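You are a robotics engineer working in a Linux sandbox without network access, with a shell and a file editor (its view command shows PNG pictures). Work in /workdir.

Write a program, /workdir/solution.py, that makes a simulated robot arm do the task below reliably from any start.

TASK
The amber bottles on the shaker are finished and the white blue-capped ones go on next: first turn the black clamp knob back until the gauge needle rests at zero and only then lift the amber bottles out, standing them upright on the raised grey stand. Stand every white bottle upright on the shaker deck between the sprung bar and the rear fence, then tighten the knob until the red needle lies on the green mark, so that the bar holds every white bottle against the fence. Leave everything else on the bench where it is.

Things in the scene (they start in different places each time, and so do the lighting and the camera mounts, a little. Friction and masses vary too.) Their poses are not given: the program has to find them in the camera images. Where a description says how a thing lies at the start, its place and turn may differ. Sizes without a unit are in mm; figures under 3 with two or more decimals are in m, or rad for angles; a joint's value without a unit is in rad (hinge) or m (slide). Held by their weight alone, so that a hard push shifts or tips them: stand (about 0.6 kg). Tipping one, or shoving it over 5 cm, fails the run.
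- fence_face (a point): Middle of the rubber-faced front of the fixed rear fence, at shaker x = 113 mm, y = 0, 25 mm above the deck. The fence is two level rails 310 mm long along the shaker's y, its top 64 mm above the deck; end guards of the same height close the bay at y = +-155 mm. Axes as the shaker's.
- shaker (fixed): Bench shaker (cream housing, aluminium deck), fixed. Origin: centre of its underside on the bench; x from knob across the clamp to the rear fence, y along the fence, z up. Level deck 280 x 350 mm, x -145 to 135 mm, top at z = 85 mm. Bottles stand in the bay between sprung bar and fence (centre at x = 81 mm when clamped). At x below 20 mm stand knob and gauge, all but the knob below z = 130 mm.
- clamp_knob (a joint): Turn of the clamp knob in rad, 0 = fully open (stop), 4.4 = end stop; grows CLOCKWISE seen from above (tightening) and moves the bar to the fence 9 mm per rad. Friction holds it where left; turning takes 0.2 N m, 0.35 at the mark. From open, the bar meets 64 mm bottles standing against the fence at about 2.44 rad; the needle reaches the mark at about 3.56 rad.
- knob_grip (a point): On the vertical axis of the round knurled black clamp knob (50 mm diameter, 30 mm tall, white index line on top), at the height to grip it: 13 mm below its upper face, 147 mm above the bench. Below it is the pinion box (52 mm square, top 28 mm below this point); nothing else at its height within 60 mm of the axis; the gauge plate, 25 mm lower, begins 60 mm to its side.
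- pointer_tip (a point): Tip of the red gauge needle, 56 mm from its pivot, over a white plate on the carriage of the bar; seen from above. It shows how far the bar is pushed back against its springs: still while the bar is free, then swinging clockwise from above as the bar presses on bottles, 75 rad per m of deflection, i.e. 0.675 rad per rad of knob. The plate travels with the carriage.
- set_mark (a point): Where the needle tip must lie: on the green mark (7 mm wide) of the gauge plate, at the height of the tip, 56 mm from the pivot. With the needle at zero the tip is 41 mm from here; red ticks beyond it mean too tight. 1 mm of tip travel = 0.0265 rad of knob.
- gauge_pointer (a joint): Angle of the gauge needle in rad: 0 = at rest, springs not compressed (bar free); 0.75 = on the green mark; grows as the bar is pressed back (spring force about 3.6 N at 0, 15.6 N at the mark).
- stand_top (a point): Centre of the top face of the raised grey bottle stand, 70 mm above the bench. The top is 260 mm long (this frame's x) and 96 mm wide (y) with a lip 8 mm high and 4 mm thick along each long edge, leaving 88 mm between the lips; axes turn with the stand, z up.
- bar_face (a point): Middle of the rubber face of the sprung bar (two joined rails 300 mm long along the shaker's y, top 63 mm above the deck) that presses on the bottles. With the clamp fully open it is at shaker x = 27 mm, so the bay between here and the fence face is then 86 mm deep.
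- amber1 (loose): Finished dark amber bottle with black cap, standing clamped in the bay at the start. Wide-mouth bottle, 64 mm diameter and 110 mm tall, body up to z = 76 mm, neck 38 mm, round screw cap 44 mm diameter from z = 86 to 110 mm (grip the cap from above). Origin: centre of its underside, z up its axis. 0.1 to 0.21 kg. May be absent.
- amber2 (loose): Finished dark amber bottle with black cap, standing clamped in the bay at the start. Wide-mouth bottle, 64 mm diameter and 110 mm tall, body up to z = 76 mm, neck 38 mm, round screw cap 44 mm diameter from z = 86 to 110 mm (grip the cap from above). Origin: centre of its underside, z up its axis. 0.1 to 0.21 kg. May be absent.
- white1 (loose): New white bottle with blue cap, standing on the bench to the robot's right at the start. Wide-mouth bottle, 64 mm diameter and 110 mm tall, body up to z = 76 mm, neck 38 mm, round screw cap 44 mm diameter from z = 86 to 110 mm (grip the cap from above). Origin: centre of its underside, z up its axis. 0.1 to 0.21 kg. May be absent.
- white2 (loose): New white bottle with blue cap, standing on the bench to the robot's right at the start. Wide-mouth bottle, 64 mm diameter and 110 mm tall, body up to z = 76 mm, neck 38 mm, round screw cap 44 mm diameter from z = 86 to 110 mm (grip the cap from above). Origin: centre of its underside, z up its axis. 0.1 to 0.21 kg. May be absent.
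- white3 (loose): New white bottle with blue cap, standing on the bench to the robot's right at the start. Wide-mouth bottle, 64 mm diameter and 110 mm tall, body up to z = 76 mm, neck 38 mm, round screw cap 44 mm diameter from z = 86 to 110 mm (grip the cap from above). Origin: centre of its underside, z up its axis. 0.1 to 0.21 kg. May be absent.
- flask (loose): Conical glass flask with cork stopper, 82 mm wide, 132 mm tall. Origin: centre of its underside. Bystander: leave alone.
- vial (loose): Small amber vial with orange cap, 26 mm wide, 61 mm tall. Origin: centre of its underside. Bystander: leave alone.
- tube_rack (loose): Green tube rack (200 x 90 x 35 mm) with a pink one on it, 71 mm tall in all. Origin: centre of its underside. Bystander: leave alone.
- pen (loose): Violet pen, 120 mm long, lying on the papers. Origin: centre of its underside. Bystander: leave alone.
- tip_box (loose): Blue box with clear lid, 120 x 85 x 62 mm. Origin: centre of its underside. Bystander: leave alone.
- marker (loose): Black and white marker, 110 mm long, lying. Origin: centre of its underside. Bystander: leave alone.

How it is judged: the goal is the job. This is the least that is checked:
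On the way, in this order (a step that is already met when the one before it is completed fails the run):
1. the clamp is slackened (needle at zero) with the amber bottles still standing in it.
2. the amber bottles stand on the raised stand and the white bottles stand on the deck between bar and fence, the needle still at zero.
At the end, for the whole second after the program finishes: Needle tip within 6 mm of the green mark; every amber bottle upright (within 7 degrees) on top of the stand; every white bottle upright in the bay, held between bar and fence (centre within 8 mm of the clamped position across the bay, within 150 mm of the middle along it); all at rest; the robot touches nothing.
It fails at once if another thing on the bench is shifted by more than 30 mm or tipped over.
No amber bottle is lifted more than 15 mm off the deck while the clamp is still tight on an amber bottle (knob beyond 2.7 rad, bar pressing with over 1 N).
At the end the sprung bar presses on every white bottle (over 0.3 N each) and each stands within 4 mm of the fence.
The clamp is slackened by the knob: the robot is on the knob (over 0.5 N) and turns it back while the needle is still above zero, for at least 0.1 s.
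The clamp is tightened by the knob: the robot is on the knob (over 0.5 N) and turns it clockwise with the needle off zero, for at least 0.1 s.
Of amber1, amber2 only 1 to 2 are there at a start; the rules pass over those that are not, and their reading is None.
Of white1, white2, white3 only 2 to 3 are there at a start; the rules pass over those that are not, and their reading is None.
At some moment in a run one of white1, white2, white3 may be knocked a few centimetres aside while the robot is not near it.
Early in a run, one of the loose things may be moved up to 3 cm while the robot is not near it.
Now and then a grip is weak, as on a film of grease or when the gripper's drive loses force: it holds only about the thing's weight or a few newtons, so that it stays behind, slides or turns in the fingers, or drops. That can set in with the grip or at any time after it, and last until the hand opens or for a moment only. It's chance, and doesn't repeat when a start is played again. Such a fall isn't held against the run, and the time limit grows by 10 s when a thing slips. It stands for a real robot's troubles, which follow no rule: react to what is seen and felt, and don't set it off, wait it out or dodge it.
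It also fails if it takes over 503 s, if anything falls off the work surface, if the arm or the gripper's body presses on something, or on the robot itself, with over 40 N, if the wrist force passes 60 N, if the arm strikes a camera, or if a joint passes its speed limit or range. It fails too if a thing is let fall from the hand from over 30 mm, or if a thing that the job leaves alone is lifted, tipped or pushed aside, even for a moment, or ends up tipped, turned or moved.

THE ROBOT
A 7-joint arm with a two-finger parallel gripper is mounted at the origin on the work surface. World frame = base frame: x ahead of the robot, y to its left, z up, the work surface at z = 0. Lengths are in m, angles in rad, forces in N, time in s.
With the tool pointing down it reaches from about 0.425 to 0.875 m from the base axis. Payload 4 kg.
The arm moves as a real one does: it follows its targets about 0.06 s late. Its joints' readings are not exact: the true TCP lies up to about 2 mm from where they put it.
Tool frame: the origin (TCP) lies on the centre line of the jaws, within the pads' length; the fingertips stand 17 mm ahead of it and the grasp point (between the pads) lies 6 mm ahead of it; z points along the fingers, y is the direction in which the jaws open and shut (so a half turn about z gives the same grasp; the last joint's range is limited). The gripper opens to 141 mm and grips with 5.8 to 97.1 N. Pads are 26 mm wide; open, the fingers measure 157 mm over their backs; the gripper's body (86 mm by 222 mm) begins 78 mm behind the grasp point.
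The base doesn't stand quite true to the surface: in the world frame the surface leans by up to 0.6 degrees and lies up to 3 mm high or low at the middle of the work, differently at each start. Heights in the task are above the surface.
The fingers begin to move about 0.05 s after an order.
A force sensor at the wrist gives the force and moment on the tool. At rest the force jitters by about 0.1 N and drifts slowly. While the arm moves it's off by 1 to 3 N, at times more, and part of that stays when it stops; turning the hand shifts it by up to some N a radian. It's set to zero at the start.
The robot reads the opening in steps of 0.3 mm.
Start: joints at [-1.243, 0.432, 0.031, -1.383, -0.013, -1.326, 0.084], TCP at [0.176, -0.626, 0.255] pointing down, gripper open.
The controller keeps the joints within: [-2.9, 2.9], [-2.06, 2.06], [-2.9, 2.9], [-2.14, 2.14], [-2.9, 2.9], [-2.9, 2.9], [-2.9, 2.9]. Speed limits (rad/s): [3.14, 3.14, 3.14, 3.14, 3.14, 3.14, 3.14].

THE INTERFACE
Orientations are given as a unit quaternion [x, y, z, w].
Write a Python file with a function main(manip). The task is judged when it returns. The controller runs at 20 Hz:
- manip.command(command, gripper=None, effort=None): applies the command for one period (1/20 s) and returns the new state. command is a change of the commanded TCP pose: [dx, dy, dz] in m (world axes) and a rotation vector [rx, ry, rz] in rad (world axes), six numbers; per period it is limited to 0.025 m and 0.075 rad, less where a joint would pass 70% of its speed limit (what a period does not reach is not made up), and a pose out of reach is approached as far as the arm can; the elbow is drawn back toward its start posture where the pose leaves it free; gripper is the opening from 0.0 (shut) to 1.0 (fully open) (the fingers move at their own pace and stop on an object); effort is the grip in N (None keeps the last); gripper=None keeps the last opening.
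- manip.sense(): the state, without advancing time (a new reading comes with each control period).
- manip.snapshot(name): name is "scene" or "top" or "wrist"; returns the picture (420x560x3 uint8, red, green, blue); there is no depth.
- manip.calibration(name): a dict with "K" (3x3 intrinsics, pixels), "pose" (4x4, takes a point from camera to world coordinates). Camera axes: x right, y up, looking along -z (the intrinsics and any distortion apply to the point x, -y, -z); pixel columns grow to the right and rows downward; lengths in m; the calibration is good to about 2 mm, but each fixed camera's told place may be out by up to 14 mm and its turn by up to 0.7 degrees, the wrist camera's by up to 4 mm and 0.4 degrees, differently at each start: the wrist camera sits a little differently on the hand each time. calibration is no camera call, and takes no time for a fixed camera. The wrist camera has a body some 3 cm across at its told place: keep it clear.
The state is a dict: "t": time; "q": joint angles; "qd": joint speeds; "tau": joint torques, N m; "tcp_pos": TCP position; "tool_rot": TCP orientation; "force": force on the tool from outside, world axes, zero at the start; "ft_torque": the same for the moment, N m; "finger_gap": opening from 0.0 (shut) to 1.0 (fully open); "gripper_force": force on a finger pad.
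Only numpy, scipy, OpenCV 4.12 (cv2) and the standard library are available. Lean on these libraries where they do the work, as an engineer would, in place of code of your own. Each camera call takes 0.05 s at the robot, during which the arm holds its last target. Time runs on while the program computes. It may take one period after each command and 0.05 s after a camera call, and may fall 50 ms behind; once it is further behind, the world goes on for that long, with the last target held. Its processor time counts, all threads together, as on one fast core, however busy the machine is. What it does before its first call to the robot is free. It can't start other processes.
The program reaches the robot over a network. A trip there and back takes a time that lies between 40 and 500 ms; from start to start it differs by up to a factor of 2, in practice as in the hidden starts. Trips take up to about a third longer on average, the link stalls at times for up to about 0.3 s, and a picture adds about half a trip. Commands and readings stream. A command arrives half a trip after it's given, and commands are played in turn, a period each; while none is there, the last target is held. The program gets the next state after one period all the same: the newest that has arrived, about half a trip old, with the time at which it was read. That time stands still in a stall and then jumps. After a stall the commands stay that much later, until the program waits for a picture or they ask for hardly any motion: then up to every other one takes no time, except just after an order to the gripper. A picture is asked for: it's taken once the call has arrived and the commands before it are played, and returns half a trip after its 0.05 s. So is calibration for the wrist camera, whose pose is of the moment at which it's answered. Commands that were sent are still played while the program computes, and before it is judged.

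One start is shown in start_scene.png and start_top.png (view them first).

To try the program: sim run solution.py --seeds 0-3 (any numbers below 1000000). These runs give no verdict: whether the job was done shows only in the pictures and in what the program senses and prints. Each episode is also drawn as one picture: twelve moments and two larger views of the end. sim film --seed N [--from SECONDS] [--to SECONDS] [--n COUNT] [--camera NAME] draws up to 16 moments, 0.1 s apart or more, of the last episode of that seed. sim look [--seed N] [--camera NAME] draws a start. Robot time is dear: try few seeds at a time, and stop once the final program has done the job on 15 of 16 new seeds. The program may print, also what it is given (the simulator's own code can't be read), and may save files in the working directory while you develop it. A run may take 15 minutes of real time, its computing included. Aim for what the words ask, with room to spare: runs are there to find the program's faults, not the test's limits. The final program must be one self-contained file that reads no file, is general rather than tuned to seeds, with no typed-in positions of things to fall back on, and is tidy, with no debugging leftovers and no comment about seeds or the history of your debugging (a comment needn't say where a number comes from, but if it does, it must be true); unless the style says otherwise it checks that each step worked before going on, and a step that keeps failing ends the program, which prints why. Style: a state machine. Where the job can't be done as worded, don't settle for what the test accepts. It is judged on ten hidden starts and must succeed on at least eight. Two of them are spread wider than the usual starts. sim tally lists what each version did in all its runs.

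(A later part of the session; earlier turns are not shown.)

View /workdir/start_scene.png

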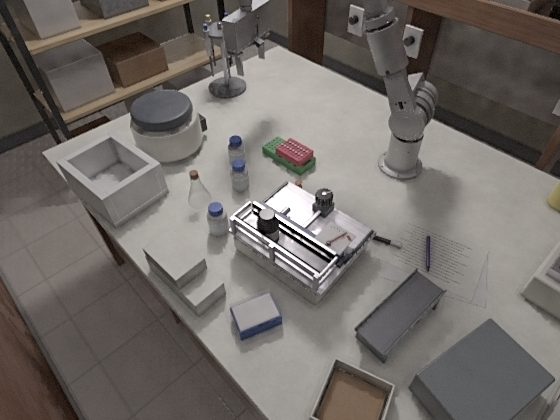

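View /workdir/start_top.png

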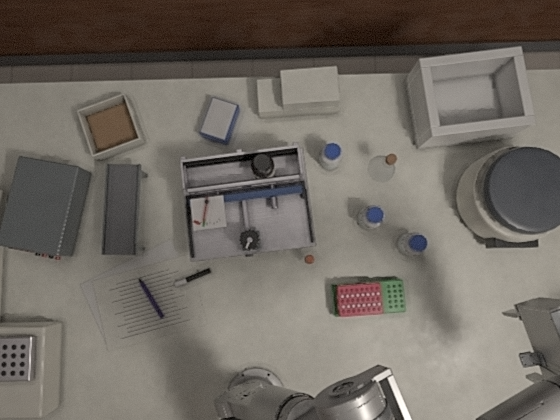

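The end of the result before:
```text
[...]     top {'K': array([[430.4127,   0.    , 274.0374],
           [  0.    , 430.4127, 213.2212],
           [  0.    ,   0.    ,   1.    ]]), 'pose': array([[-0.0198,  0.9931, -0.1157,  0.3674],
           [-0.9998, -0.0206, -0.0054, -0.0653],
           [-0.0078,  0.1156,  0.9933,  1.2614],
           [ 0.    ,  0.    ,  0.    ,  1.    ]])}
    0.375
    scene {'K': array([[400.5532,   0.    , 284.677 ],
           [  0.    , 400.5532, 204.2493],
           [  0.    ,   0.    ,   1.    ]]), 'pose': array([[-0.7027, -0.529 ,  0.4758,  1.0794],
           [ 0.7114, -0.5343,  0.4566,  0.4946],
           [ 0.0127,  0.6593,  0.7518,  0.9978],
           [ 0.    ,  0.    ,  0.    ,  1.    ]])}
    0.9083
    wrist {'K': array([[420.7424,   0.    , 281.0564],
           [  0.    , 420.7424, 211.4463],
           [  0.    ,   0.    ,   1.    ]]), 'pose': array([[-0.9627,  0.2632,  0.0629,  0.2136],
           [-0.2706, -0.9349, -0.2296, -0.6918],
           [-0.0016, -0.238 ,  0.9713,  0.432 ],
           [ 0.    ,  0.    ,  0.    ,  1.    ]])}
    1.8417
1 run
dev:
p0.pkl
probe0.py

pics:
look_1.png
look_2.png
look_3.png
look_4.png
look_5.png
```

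```bash
cd /workdir; cat > dev/base.py <<'E'
import numpy as np, cv2, pickle
from scipy.spatial.transform import Rotation as Rot
def down(h): return Rot.from_euler('z',h)*Rot.from_euler('x',np.pi)
class A:
    def __init__(s,m):
        s.m=m; s.s=m.sense(); s.p=s.s['tcp_pos'].copy(); s.R=Rot.from_quat(s.s['tool_rot']); s.log=[]; s.pics=[]
        x=s.R.apply([1,0,0]); s.h=np.arctan2(x[1],x[0])
    def step(s,p=None,R=None,g=None,e=None):
        p=s.p if p is None else p; R=s.R if R is None else R
        s.s=s.m.command(np.r_[p-s.p,(R*s.R.inv()).as_rotvec()],g,e); s.p=np.array(p); s.R=R
        s.log.append((s.p.copy(),s.R.as_quat(),s.s))
    def wait(s,n,g=None,e=None):
        for i in range(n): s.step(g=g if i==0 else None,e=e if i==0 else None)
    def move(s,p,h=None,v=0.25,w=1.0,wait=14):
        h=s.h if h is None else h
        p=np.array(p,float); p0=s.p.copy(); h0=s.h
        n=int(max(np.linalg.norm(p-p0)/v,abs(h-h0)/w)*20*1.5)+4
        for i in range(1,n+1):
            u=i/n; u=u*u*(3-2*u); s.step(p0+(p-p0)*u,down(h0+(h-h0)*u))
        s.h=h; s.wait(wait)
    def pic(s,tag,cam='wrist'):
        im=s.m.snapshot(cam); st=s.m.sense(); c=s.m.calibration(cam)
        s.pics.append(dict(tag=tag,im=im,st=st,c=c,p=s.p.copy(),h=s.h))
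        print(tag,round(st['t'],2),'err',np.round((st['tcp_pos']-s.p)*1000,2),'q',np.round(st['q'],2),'F',np.round(st['force'],2),round(st['finger_gap']*141,1),round(st['gripper_force'],1))
E
python3 - <<'E'
import pickle,numpy as np
d=pickle.load(open('/workdir/dev/p0.pkl','rb'))
im,c=d['top']
def bp(u,v,z):
    K=c['K'];T=c['pose'];r=T[:3,:3]@np.array([(u-K[0,2])/K[0,0],-(v-K[1,2])/K[1,1],-1]);return np.round(T[:3,3]+r*(z-T[2,3])/r[2],3)
for n,a in dict(knob=(218,244,.16),amb=(180,176,.195),w1=(328,208,.11),w2=(371,234,.11),stand=(103,230,.07)).items():print(n,bp(*a))
E
```

```text
knob [0.419 0.086 0.16 ]
amb [0.591 0.176 0.195]
w1 [ 0.513 -0.205  0.11 ]
w2 [ 0.44  -0.317  0.11 ]
stand [0.469 0.418 0.07 ]
```

```bash
cd /workdir; cat > dev/probe1_body.py <<'E'
def main(m):
    np.set_printoptions(precision=4,suppress=True,linewidth=150)
    a=A(m)
    a.pic('top','top'); a.pic('scene','scene'); a.pic('start')
    a.move([0.30,-0.50,0.36],-1.0,wait=0)
    a.move([0.48,-0.25,0.30],-0.3); a.pic('whites')
    a.move([0.513,-0.205,0.18],0); a.pic('w1')
    a.move([0.50,0.08,0.38],0); a.pic('shaker')
    a.move([0.56,0.10,0.28],0); a.pic('bay')
    a.move([0.59,0.176,0.25],np.pi/2); a.pic('amber')
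    a.move([0.47,0.418,0.30],np.pi/2); a.pic('stand')
    a.move([0.47,0.418,0.30],0); a.pic('stand0')
    a.move([0.44,0.15,0.25],0); a.pic('gauge')
    a.move([0.42,0.086,0.23],-1.9); a.pic('knobA')
    a.move([0.42,0.086,0.23],0); a.pic('knobB')
    a.wait(20,g=0.45); a.pic('knobB45')
    a.move([0.42,0.086,0.23],1.9); a.pic('knobC')
    a.wait(20,g=0.0,e=20); a.pic('shut')
    a.move([0.36,0.07,0.23],0); a.pic('inner')
    pickle.dump((a.pics,a.log),open('/workdir/dev/p1.pkl','wb'))
E
cat dev/base.py dev/probe1_body.py > dev/probe1.py; sim run dev/probe1.py --seeds 1
python3 - <<'E'
import pickle,cv2,numpy as np
P,L=pickle.load(open('/workdir/dev/p1.pkl','rb'))
ims=[cv2.putText(p['im'][:,:,::-1].copy(),p['tag'],(5,410),0,.7,(0,255,255),2) for p in P[3:]]
for k in range(2):
    s=ims[6*k:6*k+6]
    cv2.imwrite(f'/workdir/dev/m{k}.png',np.vstack([np.hstack(s[:3]),np.hstack(s[3:])]))
E
```

```text
seed 1: ran (55.5 s)
  peaks (forces smoothed over 0.04 s; joint_speed as a share of its limit): {'wrist_N': 3.64, 'joint_speed': 0.31}
  printed:
    top 0.38 err [0.01 0.   0.02] q [-1.25  0.43  0.03 -1.39 -0.01 -1.32  0.09] F [-0.1  -0.   -0.12] 141.0 0.0
    scene 0.91 err [0.02 0.01 0.02] q [-1.25  0.43  0.03 -1.39 -0.01 -1.32  0.09] F [ 0.17  0.18 -0.24] 141.0 0.0
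    start 1.47 err [0.02 0.   0.02] q [-1.25  0.43  0.03 -1.39 -0.01 -1.32  0.09] F [0.22 0.23 0.07] 141.0 0.0
    whites 6.62 err [2.   1.67 2.24] q [-0.52  0.18  0.16 -1.61 -0.03 -1.34 -0.06] F [0.65 1.15 0.08] 141.0 0.0
    w1 9.18 err [ 0.3  -1.11  2.19] q [-0.38  0.29  0.11 -1.76 -0.04 -1.09 -0.26] F [0.59 0.86 0.05] 141.0 0.0
    shaker 13.11 err [ 0.43 -1.17  2.3 ] q [ 0.14  0.1   0.13 -1.53 -0.01 -1.51  0.27] F [0.32 1.15 0.23] 141.0 0.0
    bay 15.64 err [ 0.37 -1.14  2.11] q [ 0.21  0.26  0.07 -1.57 -0.02 -1.32  0.28] F [ 0.25  0.91 -0.03] 141.0 0.0
    amber 19.86 err [ 0.43 -1.08  2.29] q [ 0.25  0.35  0.16 -1.51 -0.05 -1.29 -1.16] F [-0.5   1.35  0.09] 141.0 0.0
    stand 23.34 err [ 0.44 -1.09  2.29] q [ 0.7   0.35  0.15 -1.39 -0.05 -1.4  -0.73] F [-0.88  1.46  0.09] 141.0 0.0
    stand0 27.56 err [ 0.33 -1.27  2.33] q [ 0.85  0.39 -0.07 -1.35  0.02 -1.41  0.78] F [ 0.61  0.94 -0.05] 141.0 0.0
    gauge 30.98 err [ 0.37 -0.91  2.3 ] q [ 0.59  0.12 -0.17 -1.81  0.02 -1.21  0.41] F [0.65 0.76 0.12] 141.0 0.0
    knobA 35.66 err [ 0.3  -0.72  2.23] q [ 0.54  0.08 -0.24 -1.91  0.02 -1.16  2.19] F [-0.69  0.07  0.05] 141.0 0.0
    knobB 40.38 err [ 0.43 -1.09  2.29] q [ 0.43  0.06 -0.12 -1.93  0.01 -1.15  0.31] F [0.32 0.93 0.46] 141.0 0.0
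    knobB45 42.35 err [ 0.43 -1.14  2.36] q [ 0.43  0.05 -0.12 -1.93  0.   -1.15  0.31] F [0.29 0.89 0.32] 63.4 0.0
    knobC 47.08 err [-0.21 -1.28  2.06] q [ 0.39  0.05 -0.08 -1.94  0.01 -1.16 -1.6 ] F [-0.83  1.32  0.32] 63.4 0.0
    shut 48.99 err [ 0.44 -1.05  2.29] q [ 0.4   0.05 -0.09 -1.93  0.01 -1.16 -1.6 ] F [-0.86  1.38  0.3 ] 0.6 0.0
    inner 53.68 err [ 0.34 -0.39  2.34] q [ 0.43 -0.07 -0.1  -2.05 -0.01 -1.16  0.33] F [0.49 0.82 0.28] 0.6 0.0
seed 1 drawn, picture: /workdir/pics/film_2_1.png
1 run
```

View /workdir/dev/m0.png

View /workdir/dev/m1.png

View /workdir/pics/film_2_1.png

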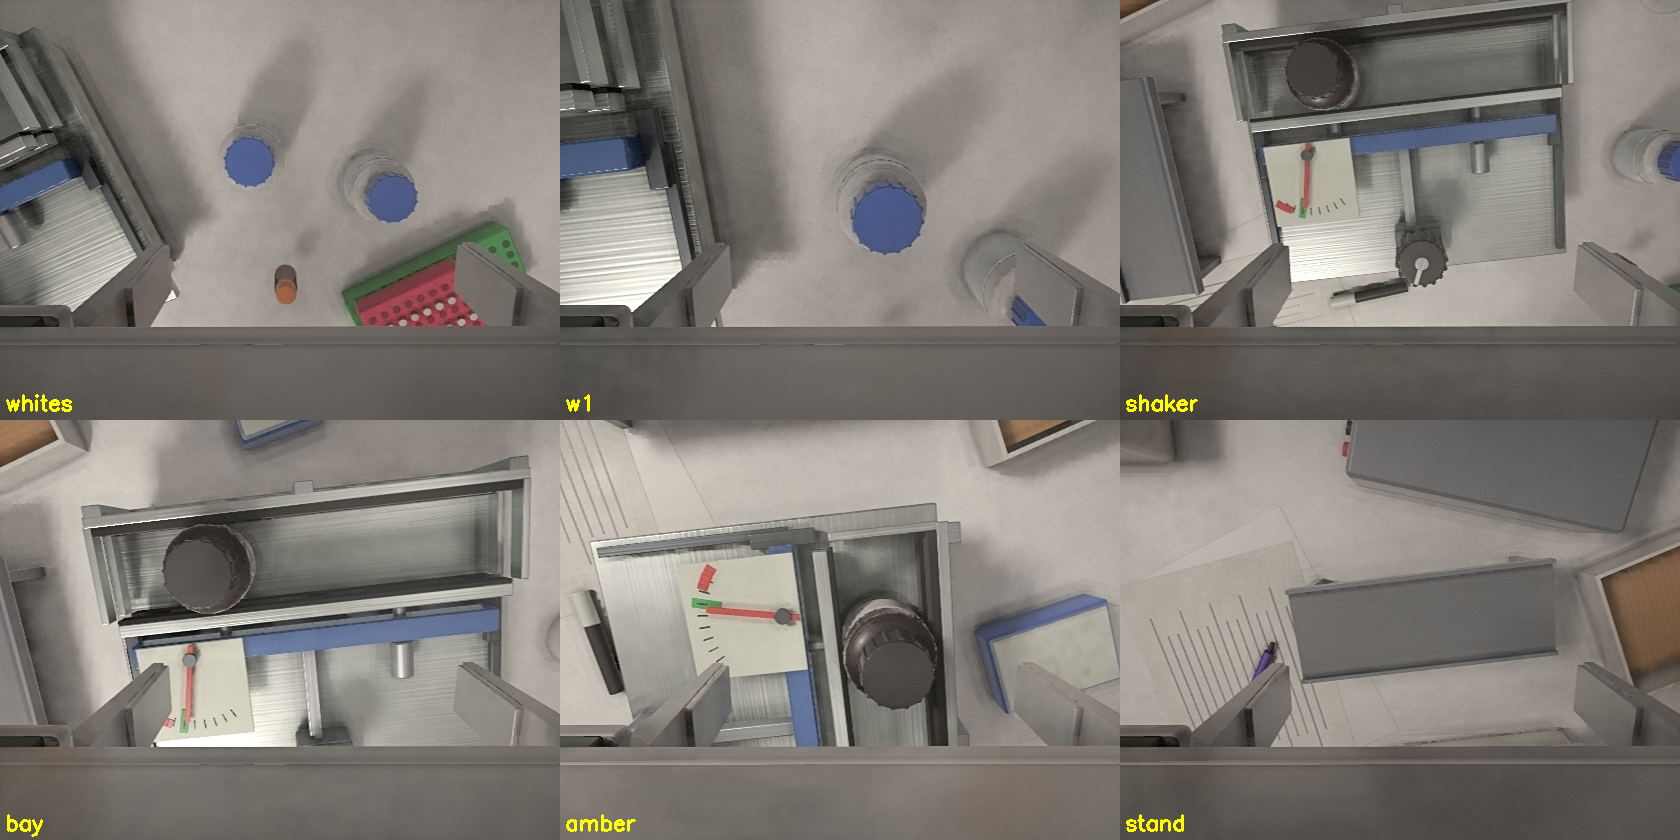

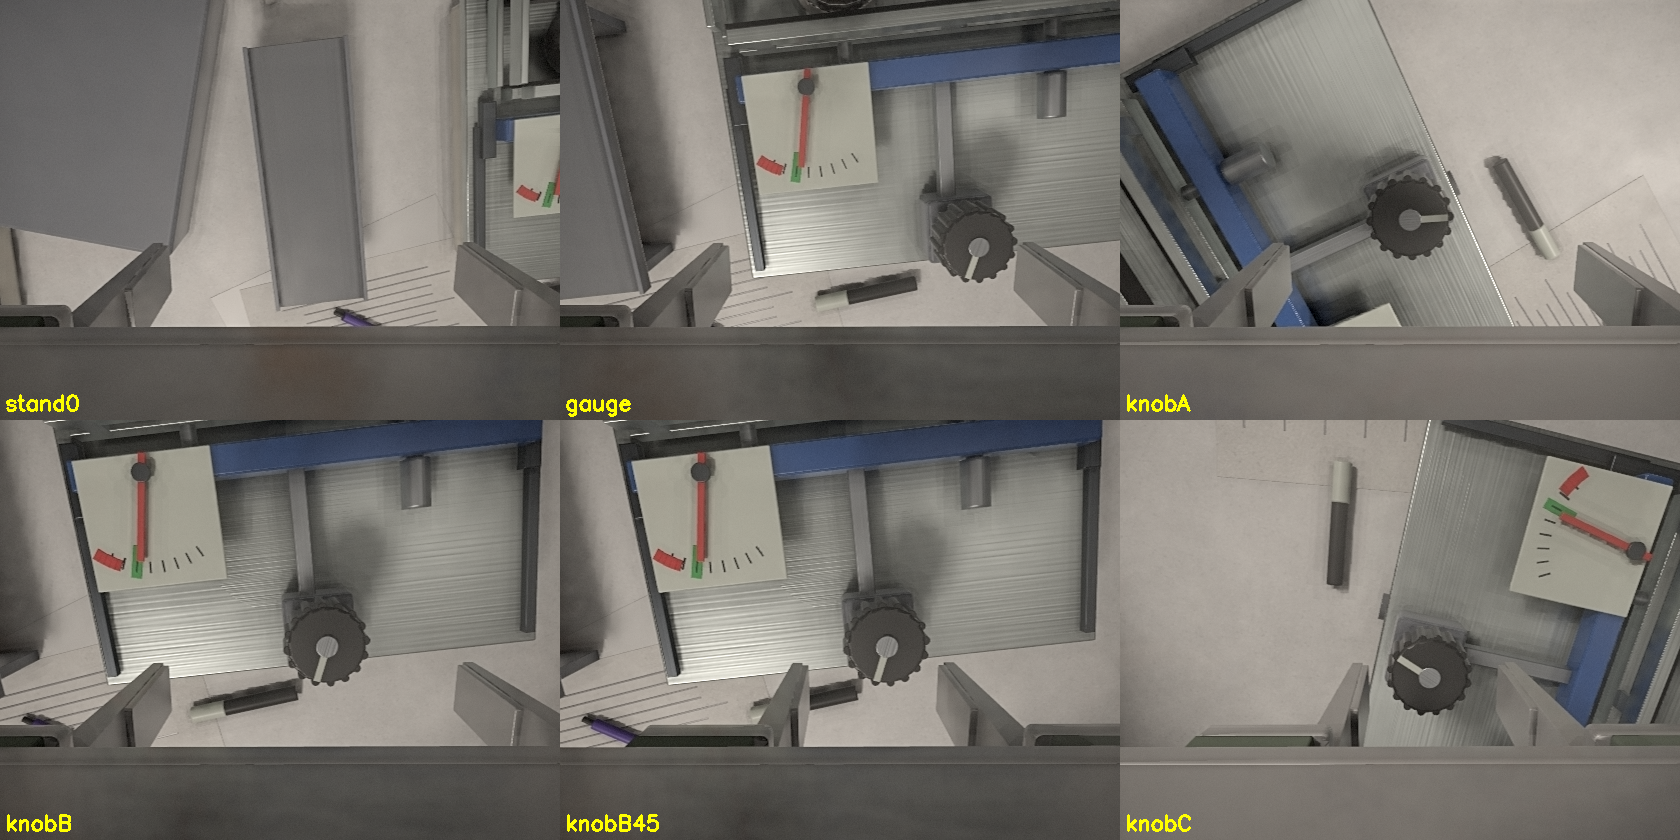

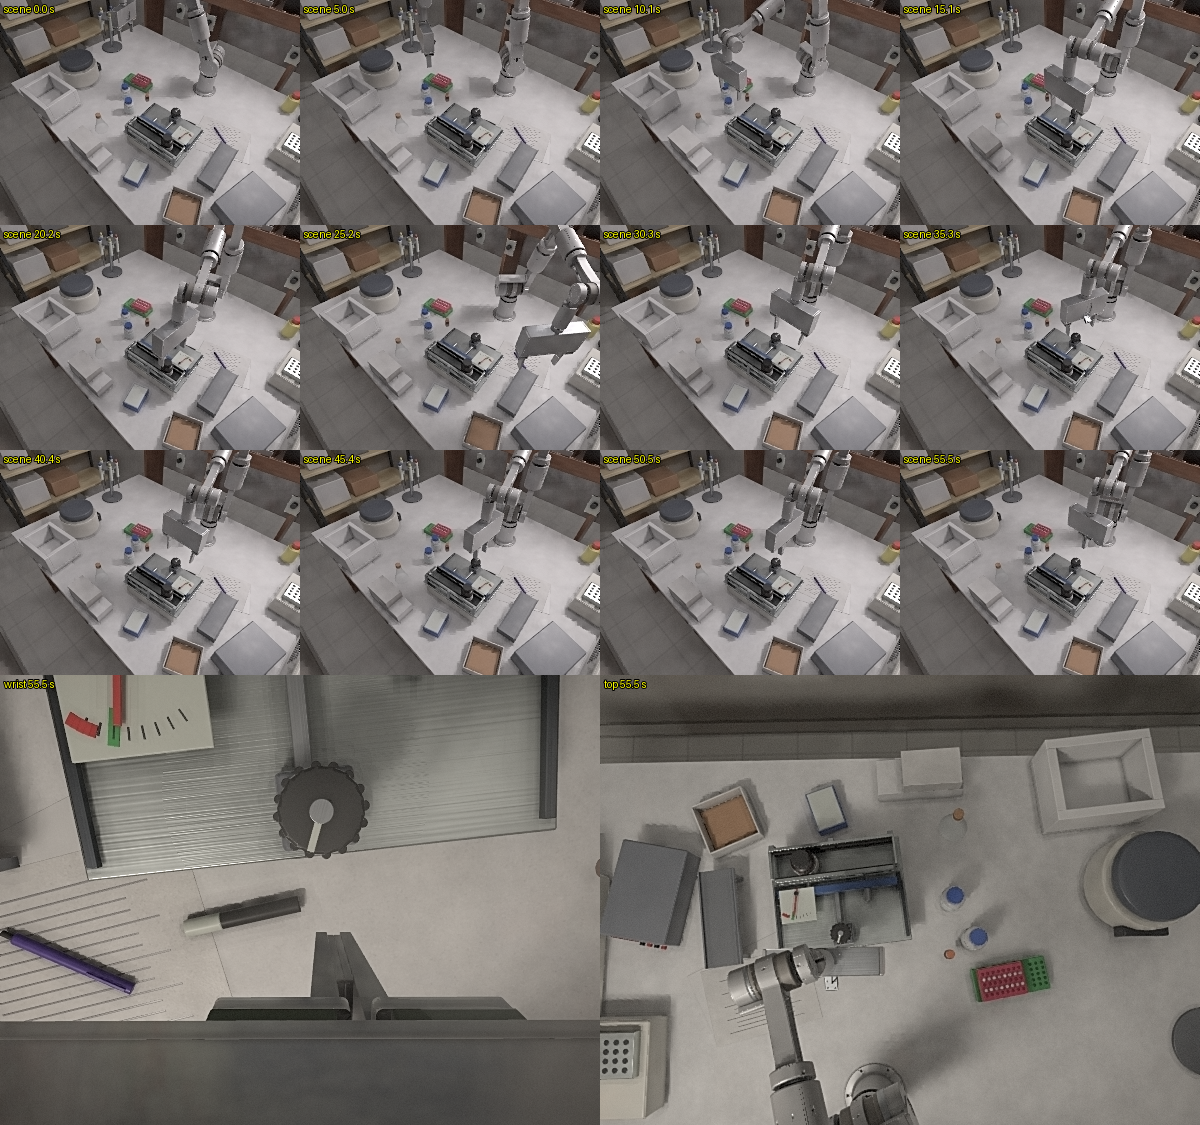

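```bash
cd /workdir; cat > dev/an1.py <<'E'
import pickle,cv2,numpy as np
from scipy.spatial.transform import Rotation as Rot
np.set_printoptions(precision=2,suppress=True,linewidth=150)
P,L=pickle.load(open('/workdir/dev/p1.pkl','rb'))
for p in P[2:]:
    s=p['st'];T=np.eye(4);T[:3,:3]=Rot.from_quat(s['tool_rot']).as_matrix();T[:3,3]=s['tcp_pos']
    X=np.linalg.inv(T)@p['c']['pose']
    Rd=Rot.from_euler('z',p['h'])*Rot.from_euler('x',np.pi)
    print(p['tag'],X[:3,3]*1000,Rot.from_matrix(X[:3,:3]).as_euler('xyz',degrees=True),p['c']['K'][0], 'roterr',np.degrees((Rot.from_quat(s['tool_rot'])*Rd.inv()).as_rotvec()))
D={p['tag']:p for p in P}
for t in ['knobB','bay','w1','stand']:
    cv2.imwrite(f'dev/z_{t}.png',cv2.resize(D[t]['im'][:330,:,::-1],None,fx=3,fy=3,interpolation=cv2.INTER_CUBIC))
for i in range(0,130,3): print(i,round(L[i][2]['t'],3),(L[i][2]['tcp_pos']-L[i][0])*1000,L[i][2]['force'])
E
python3 dev/an1.py
```

View /workdir/dev/z_knobB.png

View /workdir/dev/z_bay.png

```text
start [  74.46  -18.31 -178.99] [166.38  -0.02  89.97] [420.74   0.   281.06] roterr [ 0.16 -0.03  0.  ]
whites [  74.1   -16.03 -179.01] [166.38  -0.01  90.19] [420.74   0.   281.06] roterr [-0.11 -0.13  0.4 ]
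w1 [  74.62  -18.53 -179.1 ] [166.39  -0.01  89.95] [420.74   0.   281.06] roterr [-0.07 -0.14  0.07]
shaker [  74.45  -18.34 -178.98] [166.38  -0.03  89.97] [420.74   0.   281.06] roterr [-0.09 -0.15  0.07]
bay [  74.52  -18.33 -179.17] [166.38  -0.03  89.97] [420.74   0.   281.06] roterr [-0.08 -0.15  0.07]
amber [  74.47  -18.31 -179.  ] [166.38  -0.02  89.97] [420.74   0.   281.06] roterr [ 0.15 -0.08  0.08]
stand [  74.46  -18.31 -179.  ] [166.38  -0.02  89.97] [420.74   0.   281.06] roterr [ 0.15 -0.08  0.07]
stand0 [  74.48  -18.32 -178.99] [166.39  -0.03  89.97] [420.74   0.   281.06] roterr [-0.1  -0.12  0.06]
gauge [  74.57  -17.95 -178.99] [166.38  -0.02  90.02] [420.74   0.   281.06] roterr [-0.08 -0.15  0.1 ]
knobA [  74.56  -18.45 -179.12] [166.43  -0.05  89.95] [420.74   0.   281.06] roterr [-0.05  0.14  0.04]
knobB [  74.46  -18.3  -178.99] [166.38  -0.02  89.98] [420.74   0.   281.06] roterr [-0.07 -0.15  0.08]
knobB45 [  74.46  -18.31 -178.99] [166.38  -0.02  89.97] [420.74   0.   281.06] roterr [-0.08 -0.16  0.07]
knobC [  74.45  -18.13 -179.19] [166.38   0.01  89.98] [420.74   0.   281.06] roterr [0.16 0.01 0.08]
shut [  74.46  -18.31 -178.99] [166.38  -0.02  89.97] [420.74   0.   281.06] roterr [ 0.18 -0.02  0.07]
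inner [  74.48  -17.89 -178.98] [166.38  -0.02  90.02] [420.74   0.   281.06] roterr [-0.07 -0.16  0.17]
0 1.867 [-0.44 -0.46 -0.38] [-0.17  0.3   0.12]
3 2.033 [-6.85 -6.89 -5.9 ] [0.25 0.07 0.09]
6 2.167 [-19.36 -19.45 -16.67] [0.17 0.15 0.06]
9 2.342 [-33.92 -35.2  -27.36] [-0.5   0.04 -0.27]
12 2.483 [-47.66 -48.05 -38.05] [ 0.58  0.31 -1.62]
15 2.583 [-60.6  -60.78 -48.04] [-0.72  0.62 -0.17]
18 2.783 [-54.04 -56.11 -44.46] [0.   0.21 1.54]
21 2.925 [-50.94 -53.07 -41.97] [-0.52 -0.07  0.49]
24 3.092 [-40.02 -41.02 -33.08] [ 0.1   0.26 -1.01]
27 3.242 [-26.4  -25.37 -22.18] [ 0.16  1.06 -1.01]
30 3.392 [-11.73 -14.09  -7.69] [ 0.6  -0.24  0.1 ]
33 3.533 [-10.92 -16.89   3.13] [-0.72  0.59  0.21]
36 3.692 [-20.53 -31.14   9.53] [ 0.35  0.01 -0.2 ]
39 3.825 [-36.05 -52.02  15.46] [ 0.77 -0.21  0.71]
42 3.975 [-49.04 -65.34  18.47] [-1.04  0.47 -1.02]
45 4.125 [-52.99 -74.23  20.15] [-0.15 -0.37  0.19]
48 4.292 [-53.29 -76.85  20.72] [0.68 0.1  0.39]
51 4.425 [-56.1  -81.14  21.88] [ 0.59 -0.72  1.14]
54 4.583 [-55.32 -79.11  21.29] [ 0.69 -0.42  1.04]
57 4.725 [-53.33 -76.14  20.61] [0.83 0.02 0.88]
60 4.875 [-47.79 -68.21  18.78] [0.97 0.69 0.42]
63 5.025 [-39.68 -56.71  16.11] [ 0.06 -0.04  0.17]
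66 5.183 [-27.68 -39.56  13.15] [0.66 0.67 0.7 ]
69 5.342 [-15.   -21.74   9.98] [-0.05  0.21 -0.06]
72 5.475 [ -6.5  -10.17   6.09] [ 0.43  0.92 -0.2 ]
75 5.625 [ 0.02 -1.22  3.09] [ 0.77  1.78 -0.07]
78 5.783 [-0.31 -0.68  1.49] [ 0.61  0.79 -0.26]
81 5.942 [-1.9  -2.05  0.78] [ 0.07  0.99 -0.09]
84 7.067 [-0.47 -2.39  5.97] [ 0.62  0.71 -0.11]
87 7.233 [ -5.84 -10.12  22.81] [ 0.46  0.51 -0.19]
90 7.375 [-13.42 -20.75  48.15] [0.19 0.9  0.26]
93 7.517 [-20.49 -32.5   71.8 ] [-0.98 -1.91  1.96]
96 7.675 [-19.61 -30.16  74.91] [ 0.47 -0.8   0.38]
99 7.825 [-15.57 -23.65  64.56] [-0.53  2.37  1.83]
102 7.975 [ -8.66 -13.84  41.8 ] [0.77 1.47 0.4 ]
105 8.108 [-3.05 -7.24 25.42] [0.27 0.6  2.78]
108 8.283 [ 0.63 -1.64  4.99] [-0.13  1.54 -0.59]
111 8.433 [1.49 0.86 2.04] [0.38 1.4  0.1 ]
114 8.583 [-0.29 -0.7   1.62] [ 0.36  1.25 -0.14]
117 9.667 [ 0.58 -2.57  1.14] [ 0.39  1.06 -0.08]
120 9.8 [  0.96 -10.7   -4.57] [0.19 0.91 0.16]
123 9.942 [  1.61 -24.75 -14.41] [ 0.4   1.06 -0.08]
126 10.083 [  2.7  -42.21 -27.4 ] [1.09 0.93 0.2 ]
129 10.267 [  2.88 -55.27 -37.86] [1.17 0.13 0.3 ]
```

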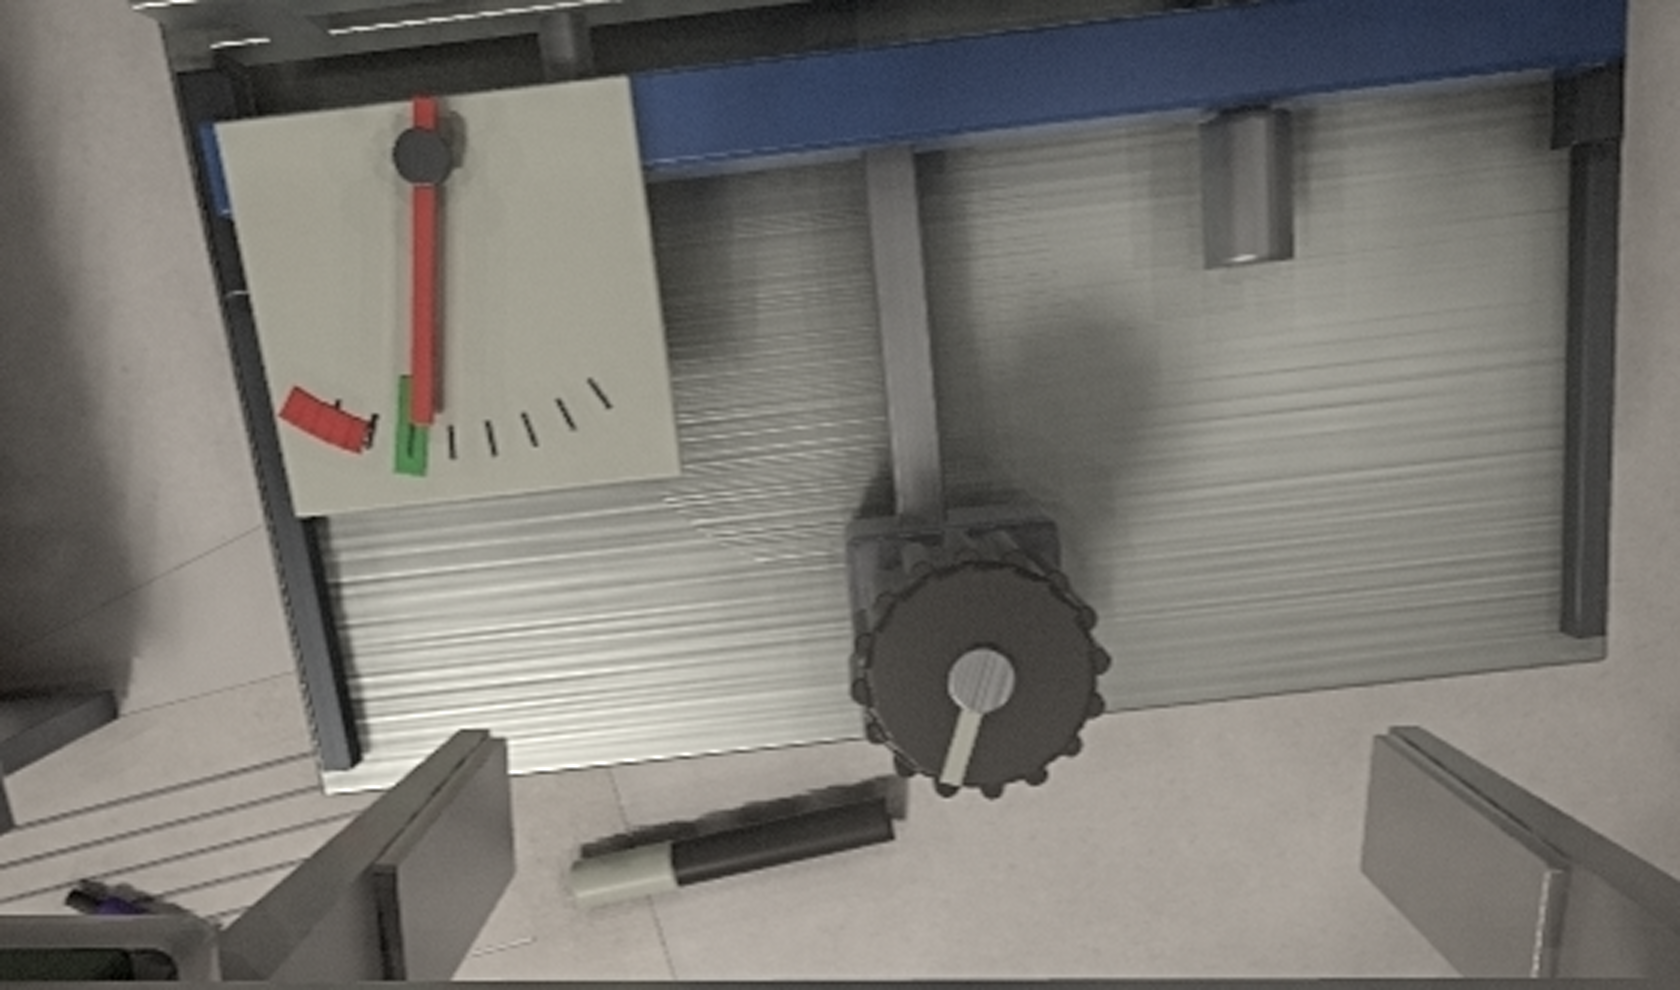

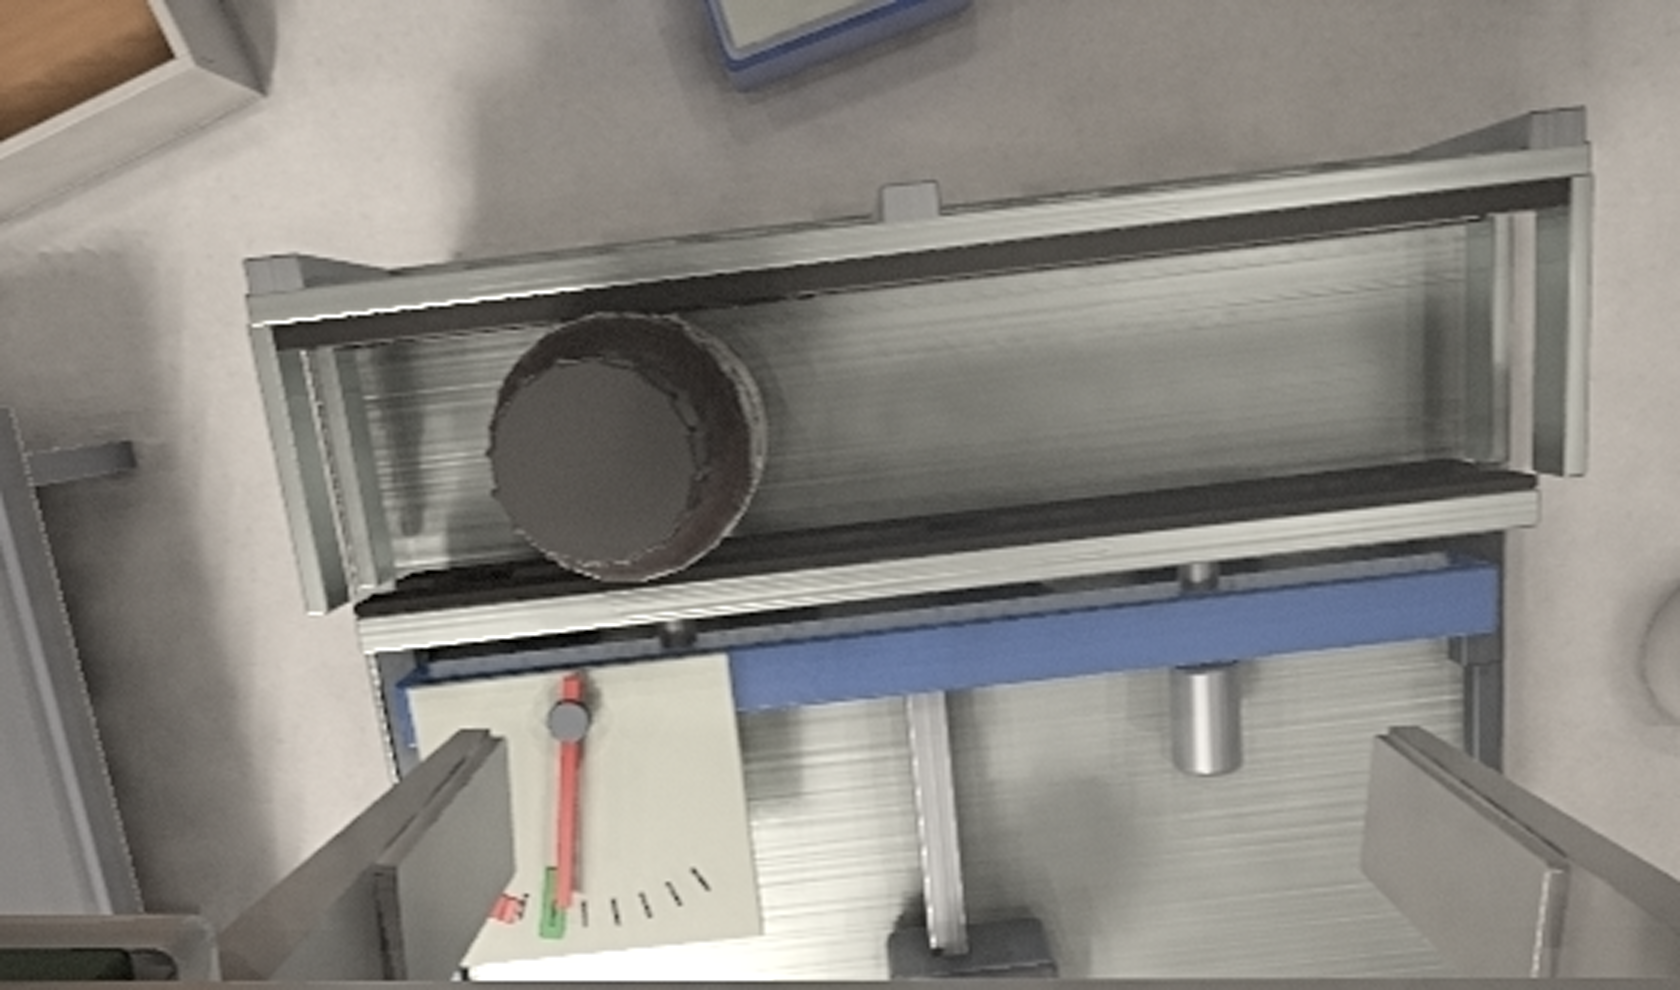

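```bash
cd /workdir; mkdir -p dev/looks; for s in $(seq 4 27); do f=$(sim look --seed $s --camera top | awk '{print $2}'); mv $f dev/looks/top_$s.png; done; cp pics/look_1.png dev/looks/top_1.png; cp pics/look_2.png dev/looks/top_2.png; cp pics/look_3.png dev/looks/top_3.png; cp start_top.png dev/looks/top_0.png
python3 - <<'E'
import cv2,numpy as np
for k in range(2):
    ims=[cv2.putText(cv2.imread(f'/workdir/dev/looks/top_{s}.png')[50:370,:500].copy(),str(s),(5,310),0,.7,(0,255,255),2) for s in range(4+12*k,16+12*k)]
    cv2.imwrite(f'/workdir/dev/m{k}.png',np.vstack([np.hstack(ims[i:i+4]) for i in (0,4,8)]))
E
```

View /workdir/dev/m0.png

View /workdir/dev/m1.png

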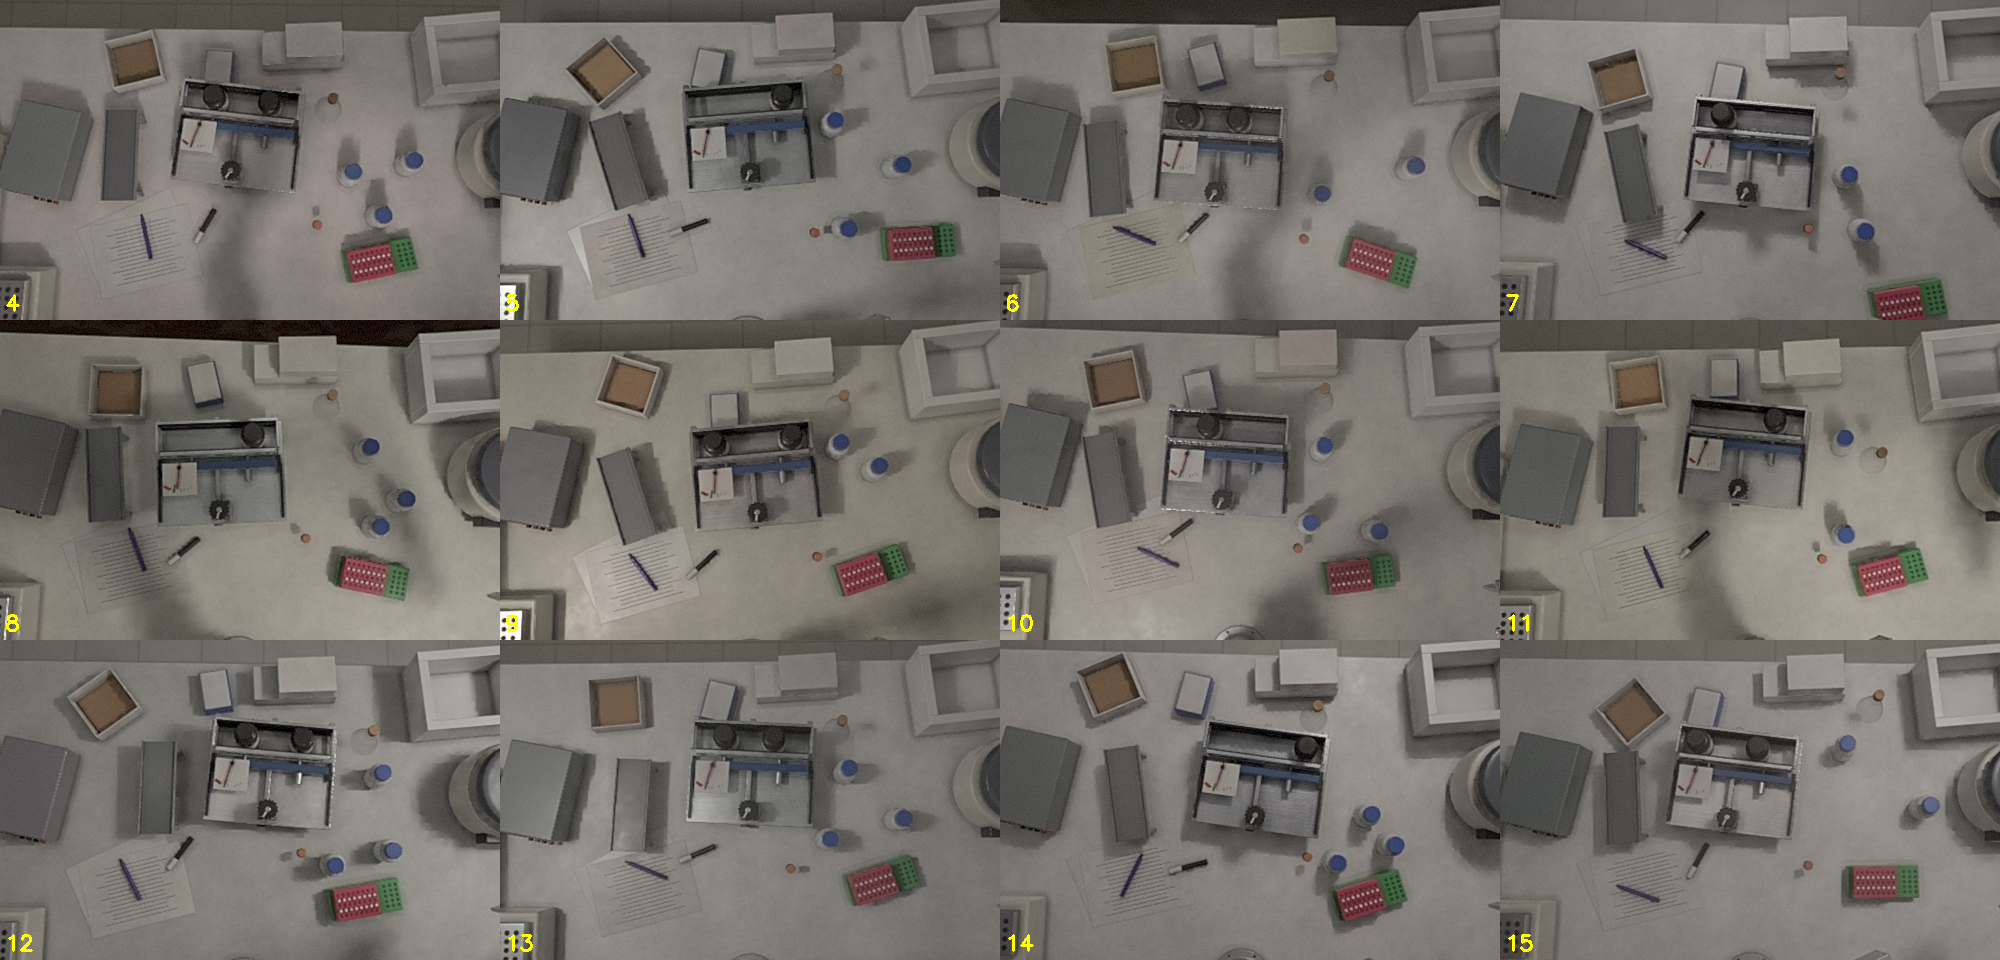

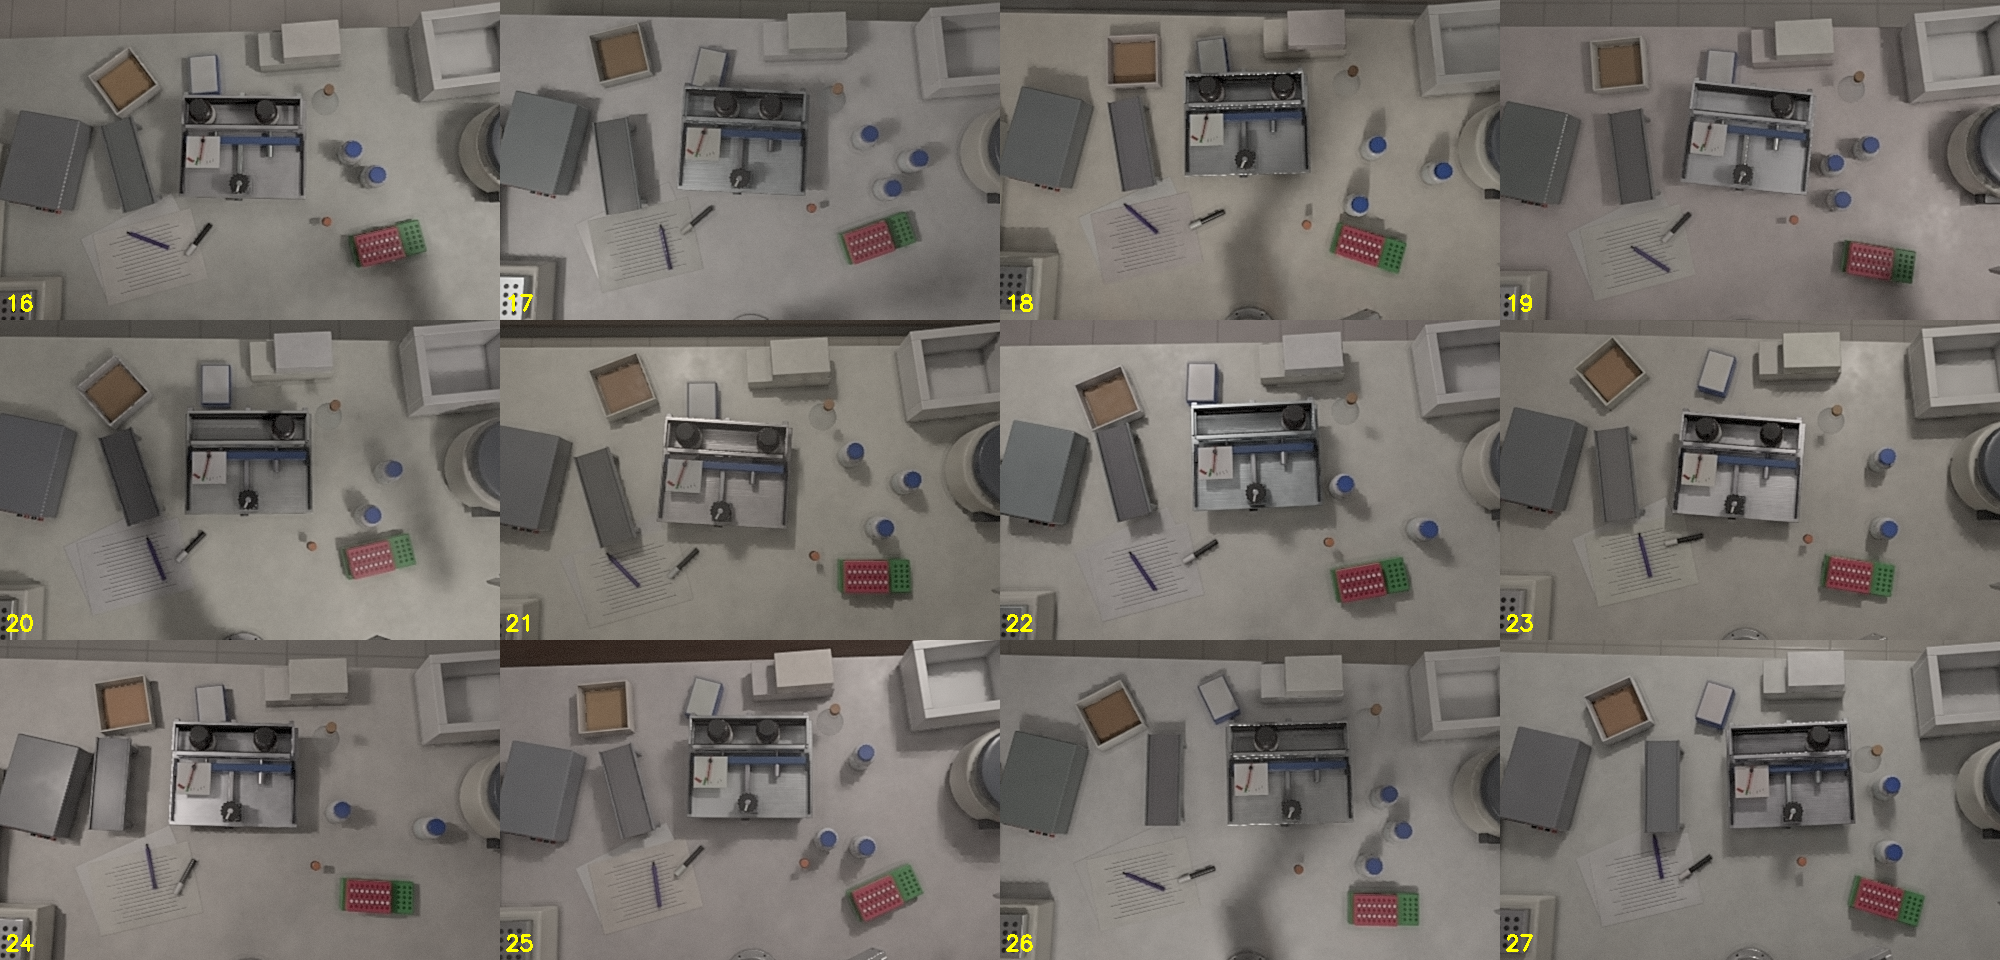

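```bash
cd /workdir; cat > dev/an2.py <<'E'
import pickle,cv2,numpy as np
from scipy.spatial.transform import Rotation as Rot
from scipy.optimize import least_squares
np.set_printoptions(precision=2,suppress=True,linewidth=150)
P,L=pickle.load(open('/workdir/dev/p1.pkl','rb'))
D={p['tag']:p for p in P}
def proj(K,T,X):
    c=(np.asarray(X)-T[:3,3])@T[:3,:3]
    return np.stack([K[0,2]+K[0,0]*c[...,0]/-c[...,2],K[1,2]+K[1,1]*c[...,1]/c[...,2]],-1)
def bp(K,T,uv,z):
    r=T[:3,:3]@np.array([(uv[0]-K[0,2])/K[0,0],-(uv[1]-K[1,2])/K[1,1],-1]);return T[:3,3]+r*(z-T[2,3])/r[2]
def rect(im,K,T,c,z,yaw,hx,hy,res):
    xs=np.arange(hx,-hx-1e-9,-res);ys=np.arange(hy,-hy-1e-9,-res)
    X,Y=np.meshgrid(xs,ys,indexing='ij')
    W=np.stack([c[0]+X*np.cos(yaw)-Y*np.sin(yaw),c[1]+X*np.sin(yaw)+Y*np.cos(yaw),np.full_like(X,z)],-1)
    uv=proj(K,T,W).astype(np.float32)
    return cv2.remap(im,uv[...,0],uv[...,1],cv2.INTER_CUBIC)
if __name__=='__main__':
  tags=['shaker','gauge','knobA','knobB','knobC','inner']
  obs={}
  for t in tags:
    p=D[t];K,T=p['c']['K'],p['c']['pose']
    r=rect(p['im'],K,T,(0.419,0.086),0.16,0,0.05,0.05,0.00025)
    g=cv2.GaussianBlur(r.mean(2).astype(np.float32),(0,0),2)
    yy,xx=np.mgrid[-90:91,-90:91];rr=np.hypot(xx,yy)*.25
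    k=(rr<7)/(rr<7).sum()-((rr>7)&(rr<10))/((rr>7)&(rr<10)).sum()*.5-((rr>10)&(rr<22))/((rr>10)&(rr<22)).sum()*.5
    s=cv2.filter2D(g,-1,k.astype(np.float32));s[:100]=s[-100:]=0;s[:,:100]=s[:,-100:]=0
    i,j=np.unravel_index(s.argmax(),s.shape)
    w=np.array([0.419+0.05-i*.00025,0.086+.05-j*.00025,.16]);obs[t]=proj(K,T,w);print(t,w*1000,obs[t])
  def f(x):
    dX=np.eye(4);dX[:3,3]=x[3:6];dX[:3,:3]=Rot.from_rotvec(x[6:9]).as_matrix()
    return np.r_[np.concatenate([proj(D[t]['c']['K'],D[t]['c']['pose']@dX,x[:3])-obs[t] for t in tags]),x[3:6]/.002*.3,x[6:9]/.004*.3]
  r=least_squares(f,[.42,.086,.16,0,0,0,0,0,0],x_scale=1e-3);print(r.x*1000,r.fun)
  np.save('dev/x1.npy',r.x)
E
python3 dev/an2.py
```

```text
shaker [424.   76.5 160. ] [301.19 263.59]
gauge [424.5  74.  160. ] [418.32 247.37]
knobA [429.5   72.75 160.  ] [290.32 219.49]
knobB [424.25  75.   160.  ] [326.5  227.06]
knobC [424.5  69.5 160. ] [308.8 257.2]
inner [424.75  75.   160.  ] [302.7  127.47]
[426.14  72.19 163.26   1.06   0.97   0.22   0.01  -7.32  -2.91] [ 0.47  0.01 -0.56  0.15  0.26  0.35  0.39 -0.11 -0.4   0.13 -0.01 -0.49  0.16  0.15  0.03  0.   -0.55 -0.22]
```

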